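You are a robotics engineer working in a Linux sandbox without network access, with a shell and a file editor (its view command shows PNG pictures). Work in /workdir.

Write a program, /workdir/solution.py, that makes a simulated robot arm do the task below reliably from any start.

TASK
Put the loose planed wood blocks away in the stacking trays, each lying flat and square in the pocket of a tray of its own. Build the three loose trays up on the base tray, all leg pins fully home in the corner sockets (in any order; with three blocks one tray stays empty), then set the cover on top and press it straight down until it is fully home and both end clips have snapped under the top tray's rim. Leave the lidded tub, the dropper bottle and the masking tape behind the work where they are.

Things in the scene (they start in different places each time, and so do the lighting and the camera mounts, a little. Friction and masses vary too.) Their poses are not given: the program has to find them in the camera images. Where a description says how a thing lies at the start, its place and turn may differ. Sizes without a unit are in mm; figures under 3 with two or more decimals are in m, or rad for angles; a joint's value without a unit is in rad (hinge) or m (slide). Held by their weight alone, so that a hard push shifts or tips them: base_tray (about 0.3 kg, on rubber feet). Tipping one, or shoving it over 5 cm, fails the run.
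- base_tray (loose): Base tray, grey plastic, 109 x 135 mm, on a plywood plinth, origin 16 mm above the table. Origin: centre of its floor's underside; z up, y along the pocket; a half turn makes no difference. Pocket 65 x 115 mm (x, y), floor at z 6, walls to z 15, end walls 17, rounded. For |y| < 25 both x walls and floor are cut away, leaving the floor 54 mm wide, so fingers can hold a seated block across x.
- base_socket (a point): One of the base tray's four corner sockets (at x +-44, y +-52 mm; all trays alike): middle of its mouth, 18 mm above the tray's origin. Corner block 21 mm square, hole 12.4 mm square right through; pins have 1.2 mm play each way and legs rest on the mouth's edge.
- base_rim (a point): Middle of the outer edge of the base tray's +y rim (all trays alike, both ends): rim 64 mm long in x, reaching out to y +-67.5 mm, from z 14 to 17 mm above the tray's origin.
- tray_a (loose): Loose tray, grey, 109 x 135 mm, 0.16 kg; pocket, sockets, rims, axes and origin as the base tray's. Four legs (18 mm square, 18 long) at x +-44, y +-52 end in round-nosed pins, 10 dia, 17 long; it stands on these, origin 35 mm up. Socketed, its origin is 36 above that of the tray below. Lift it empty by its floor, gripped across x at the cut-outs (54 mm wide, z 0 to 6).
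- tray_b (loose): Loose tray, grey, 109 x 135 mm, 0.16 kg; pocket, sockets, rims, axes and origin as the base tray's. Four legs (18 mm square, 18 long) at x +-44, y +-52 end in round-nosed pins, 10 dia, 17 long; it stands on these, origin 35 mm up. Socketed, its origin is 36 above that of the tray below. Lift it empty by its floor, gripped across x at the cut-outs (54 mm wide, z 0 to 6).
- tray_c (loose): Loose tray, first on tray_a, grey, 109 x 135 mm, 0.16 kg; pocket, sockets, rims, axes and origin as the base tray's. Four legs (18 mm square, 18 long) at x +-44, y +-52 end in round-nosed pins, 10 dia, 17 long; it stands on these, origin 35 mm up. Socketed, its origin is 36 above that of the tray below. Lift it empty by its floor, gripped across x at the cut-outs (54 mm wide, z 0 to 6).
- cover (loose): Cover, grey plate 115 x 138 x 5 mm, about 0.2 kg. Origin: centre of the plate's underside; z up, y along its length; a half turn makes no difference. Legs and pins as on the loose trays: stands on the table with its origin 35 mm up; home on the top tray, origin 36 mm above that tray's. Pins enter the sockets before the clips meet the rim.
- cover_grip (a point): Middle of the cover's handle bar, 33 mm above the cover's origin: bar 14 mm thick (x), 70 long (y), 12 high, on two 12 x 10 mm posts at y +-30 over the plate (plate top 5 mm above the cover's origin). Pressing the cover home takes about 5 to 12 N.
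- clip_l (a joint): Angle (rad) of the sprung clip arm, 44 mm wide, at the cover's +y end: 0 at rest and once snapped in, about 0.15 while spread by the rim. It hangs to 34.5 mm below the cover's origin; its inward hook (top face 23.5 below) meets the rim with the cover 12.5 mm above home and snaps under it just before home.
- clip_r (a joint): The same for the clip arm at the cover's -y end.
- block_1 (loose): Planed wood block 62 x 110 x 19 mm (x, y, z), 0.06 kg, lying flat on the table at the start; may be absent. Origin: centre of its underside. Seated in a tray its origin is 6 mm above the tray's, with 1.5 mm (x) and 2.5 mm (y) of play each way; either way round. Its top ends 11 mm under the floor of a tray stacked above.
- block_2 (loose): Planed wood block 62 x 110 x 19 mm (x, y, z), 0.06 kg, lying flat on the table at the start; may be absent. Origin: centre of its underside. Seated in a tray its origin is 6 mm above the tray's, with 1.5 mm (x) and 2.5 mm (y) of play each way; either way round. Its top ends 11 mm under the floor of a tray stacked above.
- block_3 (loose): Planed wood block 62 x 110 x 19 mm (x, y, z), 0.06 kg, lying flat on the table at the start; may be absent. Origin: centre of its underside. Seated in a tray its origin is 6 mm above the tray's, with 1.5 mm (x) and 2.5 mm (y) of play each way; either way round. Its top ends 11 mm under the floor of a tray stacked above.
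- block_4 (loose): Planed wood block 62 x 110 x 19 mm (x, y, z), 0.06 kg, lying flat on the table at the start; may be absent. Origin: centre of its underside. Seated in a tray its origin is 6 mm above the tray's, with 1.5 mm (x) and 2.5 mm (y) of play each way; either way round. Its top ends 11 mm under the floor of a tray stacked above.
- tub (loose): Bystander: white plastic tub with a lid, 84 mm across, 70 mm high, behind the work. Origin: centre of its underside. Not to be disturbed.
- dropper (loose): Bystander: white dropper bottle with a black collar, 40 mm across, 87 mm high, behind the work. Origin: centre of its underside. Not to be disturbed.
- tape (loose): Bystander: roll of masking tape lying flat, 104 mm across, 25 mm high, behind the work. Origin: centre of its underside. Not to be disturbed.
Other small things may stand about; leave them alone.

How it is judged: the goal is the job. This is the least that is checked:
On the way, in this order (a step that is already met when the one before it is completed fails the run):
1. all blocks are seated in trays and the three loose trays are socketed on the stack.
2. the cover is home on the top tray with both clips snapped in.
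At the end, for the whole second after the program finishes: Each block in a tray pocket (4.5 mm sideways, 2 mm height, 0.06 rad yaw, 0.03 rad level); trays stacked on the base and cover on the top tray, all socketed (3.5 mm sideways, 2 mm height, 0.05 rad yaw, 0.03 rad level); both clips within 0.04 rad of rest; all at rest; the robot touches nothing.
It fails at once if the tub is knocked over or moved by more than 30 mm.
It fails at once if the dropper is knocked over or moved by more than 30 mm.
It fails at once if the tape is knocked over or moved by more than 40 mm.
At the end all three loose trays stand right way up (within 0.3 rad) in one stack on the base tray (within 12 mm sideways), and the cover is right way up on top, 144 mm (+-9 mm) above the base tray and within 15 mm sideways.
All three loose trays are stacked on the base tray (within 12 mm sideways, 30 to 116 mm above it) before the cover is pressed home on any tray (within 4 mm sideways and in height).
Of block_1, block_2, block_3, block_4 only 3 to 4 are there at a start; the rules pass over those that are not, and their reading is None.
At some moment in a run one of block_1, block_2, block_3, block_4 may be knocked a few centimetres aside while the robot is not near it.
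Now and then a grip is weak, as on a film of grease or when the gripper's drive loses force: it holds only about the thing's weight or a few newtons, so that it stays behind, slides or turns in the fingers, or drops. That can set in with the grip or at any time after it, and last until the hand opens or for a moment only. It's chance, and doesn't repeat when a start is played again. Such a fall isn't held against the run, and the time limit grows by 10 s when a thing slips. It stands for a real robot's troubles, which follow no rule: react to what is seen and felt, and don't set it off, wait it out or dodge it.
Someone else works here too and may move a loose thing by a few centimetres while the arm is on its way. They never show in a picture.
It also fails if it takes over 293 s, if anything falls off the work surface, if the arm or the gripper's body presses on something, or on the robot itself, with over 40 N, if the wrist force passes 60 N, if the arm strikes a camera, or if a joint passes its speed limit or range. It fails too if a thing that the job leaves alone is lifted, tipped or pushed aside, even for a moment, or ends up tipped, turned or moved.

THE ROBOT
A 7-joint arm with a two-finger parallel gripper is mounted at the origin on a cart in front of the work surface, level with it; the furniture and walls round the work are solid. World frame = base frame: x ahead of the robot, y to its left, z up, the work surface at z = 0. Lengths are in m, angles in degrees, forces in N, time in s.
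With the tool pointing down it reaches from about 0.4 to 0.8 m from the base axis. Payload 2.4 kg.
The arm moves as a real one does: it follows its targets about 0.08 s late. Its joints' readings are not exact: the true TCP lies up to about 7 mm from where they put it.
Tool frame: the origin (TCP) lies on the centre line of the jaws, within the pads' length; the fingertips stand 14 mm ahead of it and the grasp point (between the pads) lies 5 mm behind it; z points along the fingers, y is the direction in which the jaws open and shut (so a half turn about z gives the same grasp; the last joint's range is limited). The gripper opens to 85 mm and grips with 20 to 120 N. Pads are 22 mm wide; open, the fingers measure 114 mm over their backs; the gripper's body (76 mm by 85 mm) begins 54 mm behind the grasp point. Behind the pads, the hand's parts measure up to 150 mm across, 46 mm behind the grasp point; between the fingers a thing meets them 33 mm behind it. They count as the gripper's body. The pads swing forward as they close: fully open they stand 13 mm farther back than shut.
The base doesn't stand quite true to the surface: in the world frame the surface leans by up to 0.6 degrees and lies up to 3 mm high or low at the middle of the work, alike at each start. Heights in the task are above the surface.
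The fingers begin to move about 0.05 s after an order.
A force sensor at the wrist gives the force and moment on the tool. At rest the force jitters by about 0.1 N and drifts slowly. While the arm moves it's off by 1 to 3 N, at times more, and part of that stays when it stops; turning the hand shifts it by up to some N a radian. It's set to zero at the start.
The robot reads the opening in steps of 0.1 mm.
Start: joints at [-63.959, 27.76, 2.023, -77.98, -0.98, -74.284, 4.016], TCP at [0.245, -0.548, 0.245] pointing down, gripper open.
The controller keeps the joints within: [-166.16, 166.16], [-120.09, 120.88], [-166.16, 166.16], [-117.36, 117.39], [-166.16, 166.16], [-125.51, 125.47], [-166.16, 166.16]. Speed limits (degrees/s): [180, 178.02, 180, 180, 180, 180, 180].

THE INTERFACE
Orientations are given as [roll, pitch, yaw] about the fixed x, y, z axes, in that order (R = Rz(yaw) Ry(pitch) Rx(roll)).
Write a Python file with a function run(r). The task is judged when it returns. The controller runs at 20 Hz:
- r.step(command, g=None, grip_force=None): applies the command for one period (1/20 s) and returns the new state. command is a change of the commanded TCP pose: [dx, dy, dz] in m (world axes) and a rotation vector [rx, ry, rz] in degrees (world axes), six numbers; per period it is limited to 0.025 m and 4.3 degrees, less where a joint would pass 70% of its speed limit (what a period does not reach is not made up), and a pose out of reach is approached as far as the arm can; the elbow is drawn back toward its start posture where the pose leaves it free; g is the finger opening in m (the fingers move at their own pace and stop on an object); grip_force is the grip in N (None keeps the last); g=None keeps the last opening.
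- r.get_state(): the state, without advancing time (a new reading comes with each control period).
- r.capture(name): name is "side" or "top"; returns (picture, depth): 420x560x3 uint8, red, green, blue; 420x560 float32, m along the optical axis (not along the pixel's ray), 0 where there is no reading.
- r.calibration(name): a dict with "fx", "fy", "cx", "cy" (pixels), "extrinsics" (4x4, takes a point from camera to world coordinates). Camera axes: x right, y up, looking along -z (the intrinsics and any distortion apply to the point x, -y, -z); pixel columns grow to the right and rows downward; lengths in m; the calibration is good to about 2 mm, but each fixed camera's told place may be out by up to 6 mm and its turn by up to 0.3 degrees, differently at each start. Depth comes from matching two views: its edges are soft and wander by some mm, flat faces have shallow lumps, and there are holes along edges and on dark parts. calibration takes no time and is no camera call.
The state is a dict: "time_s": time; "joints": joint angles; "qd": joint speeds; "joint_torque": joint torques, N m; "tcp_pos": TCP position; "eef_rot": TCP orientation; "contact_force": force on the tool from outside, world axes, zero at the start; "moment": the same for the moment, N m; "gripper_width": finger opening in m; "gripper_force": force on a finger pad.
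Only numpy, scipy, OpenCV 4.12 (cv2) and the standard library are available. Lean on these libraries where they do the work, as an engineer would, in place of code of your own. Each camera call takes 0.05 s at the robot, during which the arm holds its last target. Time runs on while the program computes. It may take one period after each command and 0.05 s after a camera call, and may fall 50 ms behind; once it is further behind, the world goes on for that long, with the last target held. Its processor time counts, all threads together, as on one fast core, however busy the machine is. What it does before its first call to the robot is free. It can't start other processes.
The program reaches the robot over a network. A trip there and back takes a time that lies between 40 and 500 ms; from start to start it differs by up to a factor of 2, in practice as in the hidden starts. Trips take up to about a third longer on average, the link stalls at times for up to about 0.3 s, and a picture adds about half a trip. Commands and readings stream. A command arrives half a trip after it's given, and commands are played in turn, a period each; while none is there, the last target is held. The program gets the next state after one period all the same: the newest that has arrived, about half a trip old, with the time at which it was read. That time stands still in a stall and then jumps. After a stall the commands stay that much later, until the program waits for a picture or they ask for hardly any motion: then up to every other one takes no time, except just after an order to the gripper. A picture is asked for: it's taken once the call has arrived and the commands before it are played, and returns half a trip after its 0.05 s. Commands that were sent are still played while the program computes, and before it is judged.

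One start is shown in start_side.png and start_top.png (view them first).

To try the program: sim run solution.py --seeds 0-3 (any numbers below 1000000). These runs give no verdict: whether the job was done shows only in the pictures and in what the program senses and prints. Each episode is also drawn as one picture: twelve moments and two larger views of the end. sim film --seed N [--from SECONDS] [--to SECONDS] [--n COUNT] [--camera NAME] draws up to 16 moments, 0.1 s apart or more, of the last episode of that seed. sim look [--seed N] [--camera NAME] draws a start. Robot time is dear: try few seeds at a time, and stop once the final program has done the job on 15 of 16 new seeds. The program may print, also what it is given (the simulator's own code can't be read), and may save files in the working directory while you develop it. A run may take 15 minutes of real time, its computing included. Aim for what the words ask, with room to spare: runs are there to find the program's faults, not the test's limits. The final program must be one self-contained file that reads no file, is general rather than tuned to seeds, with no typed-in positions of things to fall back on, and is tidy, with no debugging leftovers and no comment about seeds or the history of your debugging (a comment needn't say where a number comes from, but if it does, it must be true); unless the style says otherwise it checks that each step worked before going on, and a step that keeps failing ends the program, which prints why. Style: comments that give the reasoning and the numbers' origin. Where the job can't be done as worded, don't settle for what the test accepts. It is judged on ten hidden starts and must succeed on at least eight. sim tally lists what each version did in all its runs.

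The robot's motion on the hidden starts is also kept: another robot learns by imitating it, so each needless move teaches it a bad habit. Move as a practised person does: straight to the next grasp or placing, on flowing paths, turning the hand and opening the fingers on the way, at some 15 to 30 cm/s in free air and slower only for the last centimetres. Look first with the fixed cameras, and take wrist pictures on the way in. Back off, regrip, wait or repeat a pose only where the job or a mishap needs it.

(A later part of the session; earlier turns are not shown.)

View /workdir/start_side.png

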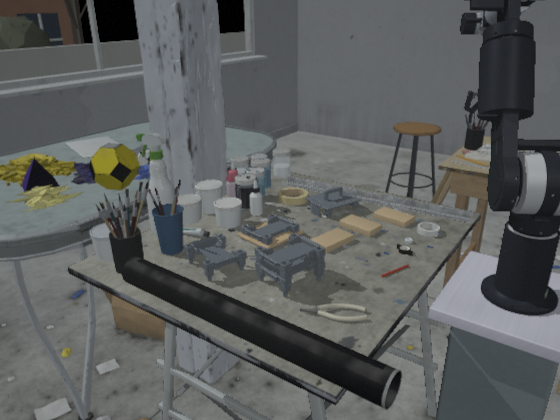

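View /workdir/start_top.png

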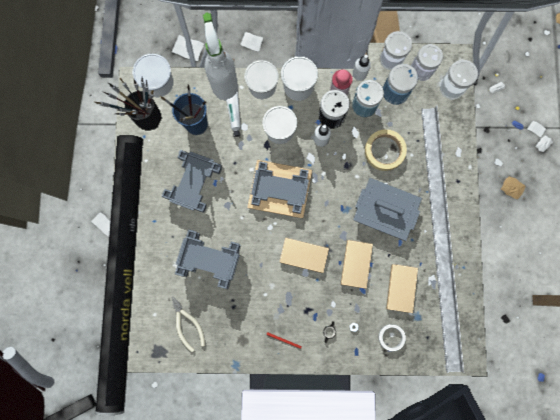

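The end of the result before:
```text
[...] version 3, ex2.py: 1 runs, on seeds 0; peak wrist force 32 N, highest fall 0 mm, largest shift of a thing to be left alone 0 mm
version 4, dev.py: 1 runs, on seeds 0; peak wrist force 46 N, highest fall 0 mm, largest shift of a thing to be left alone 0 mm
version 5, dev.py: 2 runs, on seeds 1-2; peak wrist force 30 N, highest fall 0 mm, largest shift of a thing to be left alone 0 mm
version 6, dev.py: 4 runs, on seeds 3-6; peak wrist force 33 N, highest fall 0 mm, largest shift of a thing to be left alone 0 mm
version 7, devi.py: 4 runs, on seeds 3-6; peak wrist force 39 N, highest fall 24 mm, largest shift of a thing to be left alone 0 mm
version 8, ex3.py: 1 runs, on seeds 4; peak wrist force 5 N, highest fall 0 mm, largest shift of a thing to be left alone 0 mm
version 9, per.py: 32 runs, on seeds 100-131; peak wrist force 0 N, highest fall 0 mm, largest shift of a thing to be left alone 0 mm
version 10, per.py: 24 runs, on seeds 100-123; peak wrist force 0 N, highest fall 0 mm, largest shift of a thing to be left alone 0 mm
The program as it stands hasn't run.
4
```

```bash
cd /workdir && sed -n 352,404p solution.py; echo ......; sed -n 700,1000p solution.py
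```

```bash
cd /workdir && sed -n 1000,1400p solution.py
```

```text
        self.hits = np.sum(found & (np.abs(offset) < 0.9))
        absent = visible & ~pick(view.masks[self.colour], uv - 1.4 * normals)
        self.misses = np.sum((absent | found) & ~(found & (np.abs(offset) < 1.3)))
        self.found = found
        gradient = np.stack([((view.project(world + e * 1e-4)[0] - uv) * normals).sum(1) for e in np.eye(3)], 1) / 1e-4
        lever = (gradient[:, :, None] * np.c_[self.points, np.ones(len(uv))][:, None]).reshape(-1, 12)
        return offset[found], (lever @ self.motion.reshape(-1, 12).T)[found]

    def equations(self, x, reach):
        """Normal equations for x[used]. The whole outline may be shifted or fattened by a fraction of a pixel without
        meaning anything, so that many points don't add up to more certainty than there is. The hand's upright
        edges run along the pixel columns and can be shifted most."""
        offset, J = self.measure(x, reach)
        if not len(offset):
            return np.zeros((len(self.used),) * 2), np.zeros(len(self.used))
        n = len(self.used)
        J = np.c_[J, self.normals[self.found], np.ones(len(J))]
        weight = 1 / (1 + (offset / (0.35 * reach)) ** 2) / 0.35 ** 2
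        H, g = J.T @ (J * weight[:, None]), J.T @ (weight * offset)
        shift = 0.22 if self.colour == "dark" else 0.12
        K = np.linalg.solve(H[n:, n:] + np.diag(np.array([shift, shift, 0.2]) ** -2), H[n:, :n]).T
        return H[:n, :n] - K @ H[n:, :n], g[:n] - K @ g[n:]


def outline_among(view, thing, others, where, used, hand=None):
    """A thing's Outline, allowing for the things it touches and for the fingers (their frame and boxes)."""
    near = [other for other in others
            if other is not thing and apart(other.T, thing.T) < 0.1 and abs(other.T[2, 3] - thing.T[2, 3]) < 0.07]
    alike = [part for other in near if COLOUR[other.kind] == COLOUR[thing.kind] for part in other.parts()]
    solids = [(other.T, BOUNDS[other.kind]) for other in near] + ([hand] if hand else [])
    return Outline(view, SHAPES[thing.kind], COLOUR[thing.kind], where, used, alike, solids)


def fit(outlines, prior, covariance, reaches=(4, 3, 2, 1.5, 1.5)):
    """The unknowns that lay the outlines on the pictures, and their covariance (an iterated Kalman update)."""
    x, information = prior.copy(), np.linalg.inv(covariance)
    for k, reach in enumerate(reaches):
        H, g = information.copy(), information @ (prior - x)
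        for o in outlines:
            if k % 3 == 0:
                o.trace(x)
            dH, dg = o.equations(x, reach)
            H[np.ix_(o.used, o.used)] += dH
            g[o.used] += dg
        x += np.linalg.solve(H, g)
    return x, np.linalg.inv(H)


def agreement(outlines):
    """The share of the outlines' telling points that lie on an edge."""
    hits = sum(o.hits for o in outlines)
    return hits / (hits + sum(o.misses for o in outlines) + 1)

......
        """Poses, a period apart, along a dense path; turned is the share of the turn toward goal made at each point."""
        start, spin = self.target, difference(goal, self.target)[3:]
        ds = np.linalg.norm(np.diff(points, axis=0), axis=1) + 1e-7
        heading = np.diff(points, axis=0) / ds[:, None]
        bend = np.linalg.norm(np.diff(heading, axis=0), axis=1) / ds[1:] + 1e-6
        twist = np.linalg.norm(spin) * np.diff(turned)[1:] / ds[1:] + 1e-6
        v = np.r_[0, np.minimum(speed, np.minimum(np.sqrt(1.5 * ACCELERATION / bend), TURN_RATE / twist)), 0]
        for i in range(len(ds)):
            v[i + 1] = min(v[i + 1], np.sqrt(v[i] ** 2 + 2 * ACCELERATION * ds[i]))
        for i in reversed(range(len(ds))):
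            v[i] = min(v[i], np.sqrt(v[i + 1] ** 2 + 1.4 * ACCELERATION * ds[i]))
        times = np.r_[0, np.cumsum(2 * ds / (v[1:] + v[:-1]))]
        s = np.r_[0, np.cumsum(ds)]
        # Smoothing the progress takes the jerk out without leaving the path.
        ticks = np.arange(-PERIOD, times[-1] + 2.5 * PERIOD, PERIOD)
        progress = gaussian_filter1d(np.interp(ticks, times, s), 1.3, mode="nearest")
        progress[-1] = s[-1]
        for at in progress:
            yield pose([np.interp(at, s, axis) for axis in points.T],
                       turn(spin * np.interp(at, s, turned)) @ start[:3, :3])

    def straight(self, goal, speed):
        """Poses along the goal's tool axis; the sideways part of the way and the turn are over by half way."""
        t = np.linspace(0, 1, 30)
        start, early = self.target[:3, 3], ease(2 * t)
        way = goal[:3, 3] - start
        axial = goal[:3, 2] * (way @ goal[:3, 2])
        return self.along(start + np.outer(t, axial) + np.outer(early, way - axial), early, goal, speed)

    def arc(self, goal, obstacles, radius, hang):
        """Poses along the shortest of a family of arcs that leave and arrive vertically and keep a disc, which hangs
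        below the TCP, above the obstacles."""
        t = np.linspace(0, 1, 61)
        start, end, over = self.target[:3, 3], goal[:3, 3], ease(t)
        track = start[:2] + over[:, None] * (end - start)[:2]
        near = cKDTree(obstacles[:, :2]).query_ball_point(track, radius)
        floor = np.array([obstacles[ids, 2].max(initial=0) for ids in near]) + hang
        span = np.linalg.norm((end - start)[:2])
        needed = floor + np.minimum(0.02, 3 * MM + 0.3 * span * np.minimum(over, 1 - over))
        z0, z1 = max(start[2], needed[0] + MM), max(end[2], needed[-1] + MM)
        handles = np.geomspace(0.005 + 0.12 * span, 0.4, 14)
        a, b = (h.reshape(-1, 1) for h in np.meshgrid(handles, handles))
        z = z0 * (1 - t) ** 3 + 3 * (z0 + a) * t * (1 - t) ** 2 + 3 * (z1 + b) * t * t * (1 - t) + z1 * t ** 3
        length = np.hypot(np.diff(z), np.diff(over) * span).sum(1)
        z = z[(length + 100 * (needed - z).max(1).clip(0)).argmin()]
        rise, fall = (np.linspace(p, q, int(abs(q - p) / (2 * MM)) + 1 + (p != q))
                      for p, q in ((start[2], z0), (z1, end[2])))
        over = np.r_[np.zeros(len(rise) - 1), over, np.ones(len(fall) - 1)]
        points = np.c_[start[:2] + over[:, None] * (end - start)[:2], np.r_[rise[:-1], z, fall[1:]]]
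        return self.along(points, over, goal)

    def creep(self, goal, limit, peak=30):
        """Go slowly along a line until the force changes by limit. Returns that wrench, or None at the goal."""
        start, rest = self.target, self.wrench()
        way = difference(goal, start)
        length, gone, waited = np.linalg.norm(way[:3]) + 1e-6, 0.0, 0
        for _ in range(300):
            reached = (self.state["tcp_pos"] - start[:3, 3]) @ way[:3] / length
            wrench = self.wrench() - rest
            if np.linalg.norm(wrench[:3]) > limit:
                self.step(nudged(start, way * reached / length))
                return wrench
            waited += gone >= length
            if waited > 3:
                return None
            gone = max(gone, min(gone + CREEP * PERIOD, reached + self.lead(peak), length))
            self.step(nudged(start, way * gone / length))
        raise Mishap("the arm does not follow its commands")

    def brake(self, last):
        """Come to rest from the speed at which the step from the pose last was made."""
        d = difference(self.target, last)
        for share in (0.7, 0.4, 0.15):
            self.step(nudged(self.target, share * d))


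def wrist_change(A, B):
    """By how many degrees the last joint turns from one downward pose to another, the short way round."""
    swing = np.arctan2(B[1, 3], B[0, 3]) - np.arctan2(A[1, 3], A[0, 3])
    return np.degrees(swing - difference(B, A)[5])


def contact_point(wrench, ahead):
    """Where, sideways from the downward tool's axis, a force acts that lies this far ahead of the TCP."""
    force, moment, lever = wrench[:3], wrench[3:], SENSOR_BEHIND + ahead
    return np.array([-moment[1] - lever * force[0], moment[0] - lever * force[1]]) / max(force[2], 1)


# ----------------------------------------------------------------------------- the job

class Handling:
    """How a kind of thing is gripped and put in. Heights are above the thing's origin."""

    def __init__(self, kind, width, tips, force, seat, entry, inside, press):
        self.width, self.force = width * MM, force
        self.seat = seat * MM           # home, above the origin of the tray below
        self.entry = entry * MM         # above home, where it can first meet that tray
        self.inside = inside * MM       # a stop lower than this is home; a higher one is an edge
        self.press = press              # the force that counts as that stop
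        corners = np.vstack(SHAPES[kind])
        self.top, self.bottom = corners[:, 2].max(), corners[:, 2].min()
        self.radius = np.linalg.norm(corners[:, :2], axis=1).max()
        # The tool's pose on the thing: pointing down, jaws across its x.
        self.tool = pose((0, 0, tips * MM + tips_ahead(self.width)), np.array([[0, 1, 0], [1, 0, 0], [0, 0, -1]]))


TOUCH = 5.0                 # N, well above the sensor's error in slow motion
HANDLING = {
    # The tips stay 6 mm clear of the table. Corner blocks and walls stand 12 and 9 mm above the pocket's floor.
    "block": Handling("block", width=62, tips=6, force=30, seat=6, entry=12, inside=6, press=TOUCH),
    # The tips reach 6 mm under the floor, and so end 5 mm above the block in the tray below.
    "tray": Handling("tray", width=54, tips=-6, force=40, seat=36, entry=17, inside=6, press=TOUCH),
    # The tips stay 4 mm above the plate. The clips take up to 12 N; twice that is a solid stop.
    "cover": Handling("cover", width=14, tips=9, force=60, seat=36, entry=17, inside=2, press=24),
}
HALF_TURN = flat(0, 0, 0, np.pi)
ON_TABLE = np.array([4 * MM, 4 * MM, 0, 0, 0, 0.06])        # spread for a thing that should not have moved
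AT_HOME = np.array([MM, MM, MM, 0, 0, 0.01])                 # and for one in the stack
# True poses agree by 0.8 or more and false ones by about 0.3, but a block shifted lengthwise by up to 0.7.
SURE_FIT, GOOD_FIT, POOR_FIT, ENOUGH_POINTS = 0.88, 0.74, 0.5, 35
WRIST_RANGE = 150           # of the last joint's 166 degrees; the elbow's drift takes up the rest
ASIDE = np.array([0.31, -0.38, 0.2])        # with the hand here the arm hides the work from neither camera
CRAMPED = 1.5 * MM          # with less than this to spare a finger may not get down beside a thing
TRIES = 4


class Job:
    def __init__(self, r):
        self.arm = Arm(r)
        self.lenses = {name: r.calibration(name) for name in ("top", "side")}
        self.cameras = {name: np.array(lens["extrinsics"]) for name, lens in self.lenses.items()}
        self.plastic = {name: 0.1 for name in self.lenses}
        self.stack, self.loose = [], []
        self.held = None
        self.picked_at = self.picked_from = None        # the reading, and the thing's pose, at the last grasp
        self.survey_start()

    def run(self):
        while self.loose:
            thing = self.choose()
            self.picked_at = self.picked_from = None
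            try:
                self.fetch(thing)
                self.deliver(thing)
            except Mishap as mishap:
                self.note(mishap)
                thing.failures += 1
                if thing.failures >= TRIES:
                    raise GiveUp(f"{TRIES} tries with one {thing.kind} failed; the last time, {mishap}")
                self.recover(thing)
        for T in self.arm.straight(raised(self.arm.target, 0.07), CRUISE):
            self.arm.step(T)

    def note(self, text):
        print(f"{self.arm.state['time_s']:.1f} s: {text}")

    # ---- looking

    def look(self, name):
        return View(*self.arm.capture(name), self.lenses[name], self.cameras[name], self.plastic[name])

    def survey_start(self):
        for _ in range(3):
            top = self.look("top")
            things = take_stock(top)
            if things:
                break
        else:
            raise GiveUp("the base tray, three trays, the cover and at least three blocks are not all in sight")
        views = {"top": top, "side": self.look("side")}
        floors = np.vstack([apply(t.T, box(-15, 15, -y, y, 6, 6)) for t in things[:4] for y in (10, 25, 40)])
        for name, view in views.items():
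            self.plastic[name] = np.median(pick(view.hue, view.project(floors)[0]))
            view.learn_plastic(self.plastic[name])
        self.eye = HandEye(register(list(views.values()), things))
        self.cameras = {name: view.camera for name, view in views.items()}
        self.stack, self.loose = things[:1], things[1:] + [Thing("tray", raised(things[2].T, -PITCH))]

        # Whatever else stands up from the table is to be kept clear of.
        points = top.cloud(2).reshape(-1, 3)
        points[:, 2] = height_map(top)[::2, ::2].ravel()
        points = points[((points > (0.3, -0.5, 0.014)) & (points < (0.9, 0.55, 0.3))).all(1)]
        for thing in things:
            points = points[(np.abs(apply(inv(thing.T), points)[:, :2]) > RIDGES[thing.kind].max(0)[:2] + 0.02).any(1)]
        self.clutter = points

    def things(self):
        return self.stack + self.loose

    def top_tray(self):
        return [thing for thing in self.stack if thing.kind in ("base", "tray")][-1]

    def home_of(self, thing):
        return raised(self.top_tray().T, HANDLING[thing.kind].seat)

    def is_home(self, thing, T):
        """Anything that has not gone in rests 9 mm or more too high, at least at one end."""
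        home = self.home_of(thing)
        square = abs(np.sin(yaw_of(T) - yaw_of(home))) < 0.06
        highest = abs(T[2, 3] - home[2, 3]) + np.abs(T[2, :2]) @ (0.04, 0.055)
        return square and apart(T, home) < 4.5 * MM and highest < 5.5 * MM

    def burden_of(self, thing):
        """The loose things that lie on this one."""
        outline_xy = [cv2.convexHull((t.ridges()[:, :2] / MM).astype(np.float32)) for t in [thing] + self.loose]
        return [other for other, hull in zip(self.loose, outline_xy[1:])
                if other is not thing and other.T[2, 3] > STANDS_AT[other.kind] + 3 * MM
                and other.ridges()[:, 2].max() > thing.ridges()[:, 2].max()
                and cv2.intersectConvexConvex(outline_xy[0], hull)[0] > 50]

    def finger_boxes(self):
        return self.eye.hand(self.arm.reading()), bounds(fingers(self.arm.width))

    def track(self, view, thing):
        """Bring a resting thing's pose up to date, with the pile it is part of. True if it was seen, False if it is
        missed, None if too much of it is hidden to say."""
        around = [other for other in self.things() if other is not thing]
        pile = [other for other in around if other is not self.held and apart(other.T, thing.T) < 0.01]
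        T, score, count = refine([view], thing, around, ON_TABLE, self.finger_boxes())
        if count < ENOUGH_POINTS:
            return None
        if score < (GOOD_FIT if pile else SURE_FIT):
            rivals = [other for other in around if other not in pile and other is not self.held
                      and COLOUR[other.kind] == COLOUR[thing.kind]]
            guess = Thing(thing.kind, scan(view, thing, rivals))
            around = [Thing(other.kind, guess.T @ inv(thing.T) @ other.T) if other in pile else other
                      for other in around]
            elsewhere = refine([view], guess, around, ON_TABLE, self.finger_boxes(), (4, 3, 2, 1.5))
            if elsewhere[1] > max(score + 0.05, 0.8) and elsewhere[2] > ENOUGH_POINTS:
                T, score, count = elsewhere
            if score < GOOD_FIT:
                return False
        moved, shift = apart(T, thing.T), T @ inv(thing.T)
        if moved > 5 * MM:
            self.note(f"a {thing.kind} has moved by {moved / MM:.0f} mm")
        for other in [thing] + (pile if moved > 2.5 * MM else []):
            other.T = shift @ other.T
        return True

    def contradicts(self, view, thing, least=POOR_FIT):
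        """Whether a picture says that a thing in the stack is not where it is believed to be."""
        _, score, count = refine([view], thing, self.things(), AT_HOME, self.finger_boxes(), (2, 1.5))
        return score < least and count > ENOUGH_POINTS / 2

    def check_last_placing(self, view):
        last = self.stack[-1]
        if last.kind != "base" and not last.vouched and self.contradicts(view, last):
            raise Mishap(f"the last {last.kind} is not seen where it was put")

    def sight(self, view, covariance, wide):
        """Fit the hand, and what it holds, to a side picture. Returns the filter's update and its agreement."""
        eye, reading = self.eye, self.arm.reading()
        outlines = eye.hand_outlines(view, reading)
        if self.held:
            self.held.T = eye.load(reading)
            outlines.append(outline_among(view, self.held, self.things(), lambda x: eye.load(reading, x), eye.ALL,
                                          self.finger_boxes()))
        x, P = fit(outlines, eye.x, covariance, (6, 5, 4, 3, 2, 1.5) if wide else (3, 2, 1.5))
        return x, P, agreement(outlines[2:] or outlines)

    def sight_hand(self, view):
        x, P, score = self.sight(view, self.eye.P, self.eye.doubt() > 2 * MM)
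        if score > POOR_FIT:
            self.eye.x, self.eye.P = x, P

    def sight_load(self, view):
        """Find the held thing in the fingers. It may have slid a little, as long as it can still be put in."""
        eye, kind = self.eye, self.held.kind
        x, P, score = self.sight(view, eye.P, eye.doubt() > 2 * MM)
        slid = self.sight(view, eye.loosened(), score < GOOD_FIT or eye.doubt() > 2 * MM)
        along, _, lower, _, pitch, _ = np.abs(slid[0] - x)[eye.LOAD]
        if slid[2] >= max(score, GOOD_FIT) and (score < GOOD_FIT or along > 3.5 * MM or lower > 2 * MM or pitch > 0.035):
            self.note(f"the {kind} has shifted in the fingers")
            x, P, score = slid
        if score < GOOD_FIT:
            raise Mishap(f"the {kind} is not in the fingers as it should be")
        eye.x, eye.P = x, P
        self.held.T = eye.load(self.arm.reading())
        # The cut-outs leave the fingers 14 mm each way; the pads reach 12 mm below a block's or a floor's top.
        along, _, lower, _, pitch, _ = x[eye.LOAD]
        if abs(along) > 13 * MM or not -5 * MM < lower < 11 * MM or abs(pitch) > 0.15:
            raise Mishap(f"the {kind} sits too crooked in the fingers")

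    def review(self, top):
        """Update the stack and the loose things from a top picture taken while the hand is away at a grasp."""
        if apart(self.top_tray().T, self.arm.target) > 0.1:
            self.track(top, self.top_tray())
            self.check_last_placing(top)
        for thing in self.loose:
            if apart(thing.T, self.arm.target) > 0.1 and not self.burden_of(thing):
                self.track(top, thing)

    # ---- planning

    def obstacles(self, without=None):
        return np.vstack([self.clutter] + [thing.ridges() for thing in self.things() if thing is not without])

    def room(self, thing, T=None):
        """(spare, opening) for gripping a thing, where it is or at T: the opening shares the gap beside it between
        both faces of the fingers, and spare is what is left on their outside."""
        how, T = HANDLING[thing.kind], thing.T if T is None else T
```

```text
        how, T = HANDLING[thing.kind], thing.T if T is None else T
        points = apply(inv(T @ how.tool), self.obstacles(without=thing))
        along, across, behind = np.abs(points[:, 0]), np.abs(points[:, 1]), tips_ahead(how.width) - points[:, 2]
        # Fingers 22 mm wide and 14.5 thick; from 36 mm up the linkage, 40 wide and 32 thick; from 70 up the body.
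        gap = min((across - how.width / 2 - thick)[(along < half + 4 * MM) & (behind > up - 3 * MM)].min(initial=1)
                  for half, thick, up in np.array([(11, 14.5, 0), (20, 32, 36), (38, 12, 70)]) * MM)
        # Beside a thing that lies askew, a finger further out would also be lower, and meet the table.
        margin = np.clip(gap / 2, 3 * MM, 11.5 * MM if tilt_of(T) < 0.1 else 5 * MM)
        return gap - margin, how.width + 2 * margin

    def choose(self):
        """The next thing: a block for an empty tray, else a tray, at last the cover. Of those the hand can get at,
        the highest goes first, then one already begun, one that crowds a block, and the nearest to the stack."""
        blocks, trays = ([t for t in self.loose if t.kind == kind] for kind in ("block", "tray"))
        cramped = [block for block in blocks if self.room(block)[0] < CRAMPED or self.burden_of(block)]
        kind = "block" if blocks and self.stack[-1].kind != "block" else "tray" if trays else "cover"
        if kind == "block" and len(trays) >= len(blocks) == len(cramped):
            kind = "tray"           # one tray may stay empty, and taking it may make room
        free = [thing for thing in self.loose if thing.kind == kind and not self.burden_of(thing)]
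        if not free:
            raise GiveUp(f"the next {kind} lies under something else")
        enough = min(11 * MM, 3 * MM + 3 * self.eye.doubt())
        return max(free, key=lambda t: (t.T[2, 3] > STANDS_AT[kind] + 3 * MM, min(self.room(t)[0], enough),
                                        t.failures > 0, kind == "tray" and any(apart(t.T, b.T) < 0.15 for b in cramped),
                                        -apart(t.T, self.stack[0].T)))

    def roomier_place(self, block):
        """The nearest place to which a block can slide and then be gripped, or None."""
        others, options = self.obstacles(without=block), []
        for distance, angle in itertools.product((0.02, 0.035, 0.05, 0.07), np.arange(8) * np.pi / 4):
            way = distance * np.array([np.cos(angle), np.sin(angle), 0])
            touches = any((np.abs(apply(inv(block.T @ pose(way * share)), others)[:, :2]) < (0.031, 0.055)).all(1).any()
                          for share in (0.3, 0.6, 1.0, 1.2))
            T = block.T @ pose(way)
            # Toward the robot there is not much reach left, and small things may lie there that depth can't see.
            if not touches and T[0, 3] > min(block.T[0, 3] - 5 * MM, 0.44):
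                options.append((min(self.room(block, T)[0], 8 * MM) - 0.05 * distance, T))
        score, T = max(options, key=lambda option: option[0], default=(0, None))
        return T if score > 0 else None

    def orient(self, thing):
        """Of the half turns that make no difference to the thing, take the one that turns the hand least."""
        tool, options = HANDLING[thing.kind].tool, []
        for T in (thing.T, thing.T @ HALF_TURN):
            for home in (self.home_of(thing), self.home_of(thing) @ HALF_TURN):
                first = self.arm.wrist_after(T @ tool)
                second = first + wrist_change(T @ tool, home @ tool)
                cost = abs(difference(T @ tool, self.arm.target)[5]) + abs(difference(home, T)[5])
                options.append((cost + max(0, abs(first) - WRIST_RANGE, abs(second) - WRIST_RANGE), T))
        thing.T = min(options, key=lambda option: option[0])[1]

    def hand_at_home(self, thing):
        """The held thing's home, the way round that is nearer, and the reading at which it is there."""
        options = []
        for home in (self.home_of(thing), self.home_of(thing) @ HALF_TURN):
            reading = self.eye.reading_for(home @ inv(self.eye.in_hand()))
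            beyond = max(0, abs(self.arm.wrist_after(reading)) - WRIST_RANGE - 8)
            options.append((abs(difference(reading, self.arm.target)[5]) + beyond, home, reading))
        return min(options, key=lambda option: option[0])[1:]

    # ---- moving

    def check_grip(self):
        if self.held and abs(self.arm.width - HANDLING[self.held.kind].width) > 3 * MM:
            raise Mishap(f"the {self.held.kind} slipped out of the fingers")

    def grip_is_weak(self, thing):
        return self.arm.state["gripper_force"] < 0.6 * HANDLING[thing.kind].force

    def follow(self, poses, opening=None):
        """Run through poses, setting the fingers once under way; stop if the load is lost or something is hit."""
        arm, start, rest = self.arm, self.arm.target, max(self.arm.state["contact_force"][2], 0)
        for T in poses:
            last = arm.target
            arm.step(T, opening if apart(T, start) > 0.015 else None)
            if arm.state["contact_force"][2] - rest > 12:
                arm.step(raised(arm.reading(), 3 * MM))
                raise Mishap("the hand met something on its way")
            try:
                self.check_grip()
            except Mishap:
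                arm.brake(last)
                raise
        arm.step(opening=opening)

    def travel(self, goal, opening=None, rise=0.0):
        """Go to a reading over everything in between, first straight up by at least rise."""
        if self.held:
            how = HANDLING[self.held.kind]
            radius, hang = how.radius, how.tool[2, 3] - how.bottom + how.radius * np.sin(tilt_of(self.held.T))
        else:
            radius, hang = 0.06, tips_ahead(min(self.arm.width, opening or 1))
        obstacles = self.obstacles(without=self.held) - difference(self.eye.hand(goal), goal)[:3]
        if rise:
            obstacles = np.vstack([obstacles, self.arm.target[:3, 3] + (rise - hang) * UP])
        self.follow(self.arm.arc(goal, obstacles, radius + 8 * MM, hang), opening)
        self.eye.drift()

    # ---- fetching

    def fetch(self, thing):
        arm, eye, how = self.arm, self.eye, HANDLING[thing.kind]
        self.descend(thing, seen=self.approach(thing))
        # The pads swing forward as they close, so snapping them shut from afar would slam the thing onto the table.
        arm.step(opening=how.width + 4 * MM, force=how.force)
        top = self.look("top")
        arm.resync()
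        self.review(top)
        self.picked_from = thing.T
        self.close_on(thing)
        self.held, self.picked_at, thing.vouched = thing, arm.reading(), False
        self.check_grip()
        eye.take(self.picked_at, thing.T, inv(how.tool))
        # How the fingers have shifted the thing shows the hand's place along the side camera's line of sight.
        if eye.doubt() > 1.0 * MM or thing.failures:
            self.sight_load(self.look("side"))

    def approach(self, thing):
        """Go to 15 mm above the thing and take a last look: it may have been moved meanwhile. True if it was seen."""
        arm, how = self.arm, HANDLING[thing.kind]
        self.orient(thing)
        above = pose((0, 0, how.top + 15 * MM + tips_ahead(how.width) - how.tool[2, 3])) @ how.tool
        for _ in range(5):
            self.travel(self.eye.reading_for(thing.T @ above), self.room(thing)[1])
            side = self.look("side")
            arm.resync(beyond=0 if self.eye.doubt() > 4 * MM else 3 * MM)
            self.sight_hand(side)
            verdicts = [self.track(side, thing)]
            if not verdicts[0]:
                verdicts.append(self.track(self.look("top"), thing))
            if not any(verdicts) and False in verdicts and not thing.vouched:
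                raise Mishap(f"the {thing.kind} is not to be seen where it was")
            if apart(thing.T, self.stack[0].T) > 0.1:
                self.check_last_placing(side)
            off = difference(self.eye.reading_for(thing.T @ above), arm.target)
            if np.linalg.norm(off[:3]) > 12 * MM or np.linalg.norm(off[3:]) > 0.1:
                continue
            on_table = thing.kind == "block" and abs(thing.T[2, 3]) < MM
            place = self.roomier_place(thing) if on_table and self.room(thing)[0] < CRAMPED else None
            if place is None:
                return any(verdicts)
            self.drag(thing, place)
        raise Mishap(f"the {thing.kind} does not come to lie where it can be gripped")

    def drag(self, block, place):
        """Slide a block that lies too close to something, with the fingertips pressed lightly on its top."""
        arm, how, opening = self.arm, HANDLING["block"], 20 * MM
        self.note("the block has no room for the fingers; sliding it clear")
        on_top = pose((0, 0, how.top + tips_ahead(opening)), how.tool[:3, :3])
        start, end = (self.eye.reading_for(T @ on_top) for T in (block.T, place))
        arm.step(opening=opening)
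        self.follow(arm.straight(raised(start, 4 * MM), 0.04))
        rest = arm.wrench()
        if arm.creep(raised(start, -4 * MM), 2.5, peak=20) is None:
            raise Mishap("the fingertips did not find the block's top")
        way, pressed = difference(end, start), arm.target
        # The height is trimmed to keep 8 N: enough for the pads to take the block along over the table.
        ticks = int(np.linalg.norm(way[:3]) / (0.025 * PERIOD)) + 8
        for tick in range(-6, ticks + 4):
            pressed = raised(pressed, 0.008 * MM * np.clip((arm.wrench() - rest)[2] - 8, -8, 8))
            arm.step(nudged(pressed, way * ease(tick / ticks)))
        block.T = place

    def descend(self, thing, seen):
        """Lower the open fingers round the thing, by feel where they might land on something."""
        arm, eye, how = self.arm, self.eye, HANDLING[thing.kind]
        spare, opening = self.room(thing)
        grasp = thing.T @ how.tool
        lowest = min(apply(grasp, np.vstack(fingers(width)))[:, 2].min() for width in (how.width, opening))
        goal = eye.reading_for(grasp @ pose((0, 0, min(0, lowest - 2 * MM))))
        arm.step(opening=opening)
        if seen and min(spare, (opening - how.width) / 2) > 1.5 * MM + 3.5 * eye.doubt() and tilt_of(thing.T) < 0.05:
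            return self.follow(arm.straight(goal, 0.07))
        overlap = how.top - how.tool[2, 3] + tips_ahead(opening)
        self.follow(arm.straight(goal @ pose((0, 0, -overlap - 3 * MM)), 0.05))
        wrench = arm.creep(goal, 5)
        if wrench is not None and np.linalg.norm(difference(arm.reading(), goal)[:3]) > 2.5 * MM:
            if eye.doubt() > 2 * MM:
                # The finger that landed on the thing is too far in.
                jaws = goal[:3, 1]
                eye.correct(jaws, -7 * MM * np.sign(contact_point(wrench, tips_ahead(opening)) @ jaws[:2]))
            raise Mishap(f"a finger landed on something at the {thing.kind}")

    def close_on(self, thing):
        """Close until the grip is firm; a grip that stays weak is let go and taken once more."""
        arm, width = self.arm, HANDLING[thing.kind].width
        for retry in (False, True):
            if retry:
                self.note(f"the grip on the {thing.kind} is weak; gripping again")
                for _ in range(6):
                    arm.step(opening=width + 10 * MM)
            for squeeze in np.r_[-2, 0, 2, 5, [12] * 12] * MM:
                arm.step(opening=width - squeeze)
                if squeeze > 5 * MM and (not self.grip_is_weak(thing) or arm.width < width - 4 * MM):
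                    return

    # ---- delivering

    def deliver(self, thing):
        # A cover that is already on its pins may have one clip under the rim: it is only pressed, not lifted.
        started = (thing.kind == "cover" and apart(thing.T, self.home_of(thing)) < 4 * MM
                   and thing.T[2, 3] - self.home_of(thing)[2, 3] < 13 * MM)
        if not started:
            self.hover(thing)
        home, seat = self.hand_at_home(thing)
        felt = self.insert(thing, seat)
        if felt:
            self.eye.constrain(self.arm.reading(), home, [1.5 * MM, 2.5 * MM, 0.4 * MM, 0.02, 0.02, 0.03])
        self.let_go()
        thing.T = home
        # What was felt to go home is checked in the next grasp's pictures; anything else, and the cover, right away.
        if (not felt or thing.kind == "cover") and self.contradicts(self.look("side"), thing, POOR_FIT if felt else 0.8):
            raise Mishap(f"the {thing.kind} does not lie home after letting go")
        self.loose.remove(thing)
        self.stack.append(thing)

    def hover(self, thing):
        """Carry the thing to 7 mm above first contact, and look at it and at the stack, which may have been moved."""
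        arm, clear = self.arm, HANDLING[thing.kind].entry + 7 * MM
        confirmed = False
        for _ in range(3):
            self.travel(raised(self.hand_at_home(thing)[1], clear))
            side = self.look("side")
            arm.resync(beyond=3 * MM)
            self.sight_load(side)
            if confirmed or not self.contradicts(side, self.stack[0]):
                self.check_last_placing(side)
                sunk = self.hand_at_home(thing)[1][2, 3] + clear - 4 * MM - arm.target[2, 3]
                if sunk > 0:
                    self.follow(arm.straight(raised(arm.target, sunk), 0.04))
                return
            # Only the top camera places the stack well enough, and the arm is in its way.
            self.travel(pose((*self.picked_at[:2, 3], arm.target[2, 3]), arm.target[:3, :3]))
            believed = self.top_tray().T
            if not self.track(self.look("top"), self.top_tray()):
                raise Mishap("the stack is not to be seen where it was")
            confirmed = apart(believed, self.top_tray().T) < 3 * MM
        raise Mishap("the stack keeps moving")

    def insert(self, thing, seat):
        """Feel the held thing down to the reading seat, stepping aside when it lands on an edge. True if it came to
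        a solid stop at the height of home; False if it slid in the fingers, so that touch can't tell."""
        how, aside = HANDLING[thing.kind], np.zeros(2)
        sight = self.top_tray().T[:2, 3] - self.cameras["side"][:2, 3]
        for attempt in range(6):
            height, wrench, aside = self.feel_down(thing, seat, aside)
            if height < how.inside:
                if thing.kind == "cover" and wrench[2] < how.press:
                    self.let_go()           # if a clip has caught, lifting would take the top tray along
                    raise Mishap("the cover met no solid stop")
                expected = abs(height) < 2.2 * MM + self.eye.doubt()
                return wrench[2] >= how.press and expected and not self.grip_is_weak(thing)
            self.note(f"the {thing.kind} caught {height / MM:.0f} mm above home")
            push = wrench[:2] + INWARD * wrench[2] * seat[:2, 3] / np.linalg.norm(seat[:2, 3])
            if thing.kind == "block":
                # The moment tells which edge rests on a wall: step away from that wall by about the play.
                axes = thing.T[:2, :2]
                edge = np.clip(axes.T @ contact_point(wrench, how.tool[2, 3]) / (0.031, 0.055), -1, 1)
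                aside = aside - axes @ (edge ** 3 * (1.6 * MM, 2.4 * MM))
            elif np.linalg.norm(push) > 0.22 * wrench[2]:
                # The pins' round noses push toward the sockets.
                aside = aside + 2.5 * MM * push / np.linalg.norm(push)
            else:
                # The side camera is least sure along its line of sight.
                aside = 3 * MM * (attempt // 2 + 1) * (-1) ** attempt * sight / np.linalg.norm(sight)
            self.follow(self.arm.straight(raised(self.arm.target, max(how.entry + 2 * MM - height, 2 * MM)), 0.03))
        raise Mishap(f"the {thing.kind} will not go in")

    def feel_down(self, thing, seat, aside):
        """Line up over seat + aside and go down until something resists, giving way to sideways forces.
        Returns the height above seat, the wrench and the sideways offset there."""
        arm, how = self.arm, HANDLING[thing.kind]
        off = difference(arm.target, nudged(seat, np.r_[aside, np.zeros(4)]))
        z, off[2] = off[2], 0
        lining_up = max(5, np.linalg.norm(off[:3]) / (0.02 * PERIOD), np.linalg.norm(off[3:]) / (0.2 * PERIOD))
        rest, lowest = arm.wrench(), -5.5 * MM
        if thing.kind == "cover":
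            # In a weak grip the bar slides back until the fingertips bear on the plate.
            lowest -= 4 * MM + max(0, self.eye.x[self.eye.LOAD][2])
        for tick in range(1, 300):
            self.check_grip()
            height, wrench = arm.state["tcp_pos"][2] - seat[2, 3], arm.wrench() - rest
            limit = how.press if height < how.entry - 3 * MM else TOUCH
            if thing.kind != "cover" and self.grip_is_weak(thing) and height < 0:
                limit = 0.7         # a weak grip passes on little more than the thing's weight
            if wrench[2] > limit or height < lowest:
                break
            if height > how.entry + 2 * MM and np.linalg.norm(wrench[:3]) < 2:
                rest = rest + 0.3 * wrench          # the sensor's offset, followed while nothing can touch
            else:
                # A tenth of the arm's own give (0.4 mm/N sideways) per period is stable with its delay.
                sideways = np.linalg.norm(wrench[:2])
                aside = aside + 0.04 * MM * wrench[:2] * max(0, 1 - 0.6 / max(sideways, 1e-6))
            speed = (CREEP if z > 1.5 * MM else CREEP / 2) * min(1, tick / 3)
            lower = max(z - speed * PERIOD, height - arm.lead(32 + 0.5 * max(wrench[2], 0)))
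            z = min(z, lower if tick > lining_up + 2 else max(lower, how.entry + 3 * MM))
            arm.step(nudged(seat, np.r_[aside, z, 0, 0, 0] + off * (1 - ease(tick / lining_up))))
        arm.step(raised(arm.target, height - z))        # take back the lead at once
        if height >= how.inside:
            # The force peaks in the readings that are still on their way, and tells most there.
            for _ in range(4):
                wrench = max(wrench, arm.wrench() - rest, key=lambda w: w[2])
                arm.step()
        return height, wrench, aside

    def let_go(self):
        opening = HANDLING[self.held.kind].width + 16 * MM
        self.held = None
        for _ in range(4):
            self.arm.step(opening=opening)

    # ---- mishaps

    def recover(self, thing):
        """Put down what is still held, and find things again; the arm only clears the view if it has to."""
        arm = self.arm
        if self.held:
            self.put_back()
            self.let_go()
        if thing.failures == 1:
            side = self.look("side")
            thing.T = thing.T if self.picked_from is None else self.picked_from
            T, score, count = refine([side], thing, self.things(), ON_TABLE, self.finger_boxes())
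            if (score > SURE_FIT and count > ENOUGH_POINTS and apart(T, thing.T) < 5 * MM
                    and not any(self.contradicts(side, t, GOOD_FIT) for t in (self.stack[0], self.stack[-1]))):
                thing.T = T
                return
        heading = yaw_of(arm.target) + np.arctan2(ASIDE[1], ASIDE[0]) - np.arctan2(arm.target[1, 3], arm.target[0, 3])
        try:
            self.travel(flat(*ASIDE, heading) @ pose(R=np.diag([1, -1, -1])), rise=0.05)
        except Mishap as mishap:
            raise GiveUp(f"while clearing the view, {mishap}")
        self.survey(thing)

    def put_back(self):
        """Return the hand to where it closed; a thing that has turned in the fingers rights itself on landing."""
        try:
            self.check_grip()
            if np.linalg.norm(difference(self.arm.target, self.picked_at)[:3]) > 2 * MM:
                self.travel(raised(self.picked_at, 0.025), rise=0.02)
                self.arm.creep(raised(self.picked_at, MM), 8)
        except Mishap:
            pass            # it has fallen, or has been set down early; either way it is looked for next

    def survey(self, thing):
        """Find the thing that was being handled, wherever it is now, and whatever else is out of place."""
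        top, side = self.look("top"), self.look("side")

        def find(missing):
            others = [other for other in self.things() if other is not missing]
            T = find_anywhere(top, side, missing, others)
            if T is None:
                return False
            standing = Thing(missing.kind, flat(*T[:2, 3], STANDS_AT[missing.kind], yaw_of(T)))
            if abs(T[2, 3] - standing.T[2, 3]) < 3 * MM and tilt_of(T) < 0.05:
                T = refine([top, side], standing, others, ON_TABLE)[0]
            missing.T, missing.vouched = T, True
            return True

        if not find(thing):
            raise GiveUp(f"the {thing.kind} is lost, or lies so that it cannot be gripped")
        for other in self.loose:
            if other is not thing and not self.burden_of(other) and self.track(top, other) is False:
                find(other)
        if self.track(top, self.top_tray()) is not True and self.contradicts(side, self.stack[0]):
            self.track(side, self.stack[0])
        last = self.stack[-1]
        if last.kind != "base" and any(self.contradicts(view, last, 0.6) for view in (top, side)) and find(last):
            self.loose.insert(0, self.stack.pop())
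        # What has dropped into its place needs no more. The cover's clips cannot be seen, so it always gets its press.
        for other in list(self.loose):
            if other.kind != "cover" and self.is_home(other, other.T):
                other.T = flat(*other.T[:2, 3], self.home_of(other)[2, 3], yaw_of(other.T))
                self.loose.remove(other)
                self.stack.append(other)


def run(r):
    try:
        Job(r).run()
        print("Done: the blocks are in their trays, the trays stacked and the cover pressed home.")
    except GiveUp as reason:
        print(f"Stopped: {reason}.")
```

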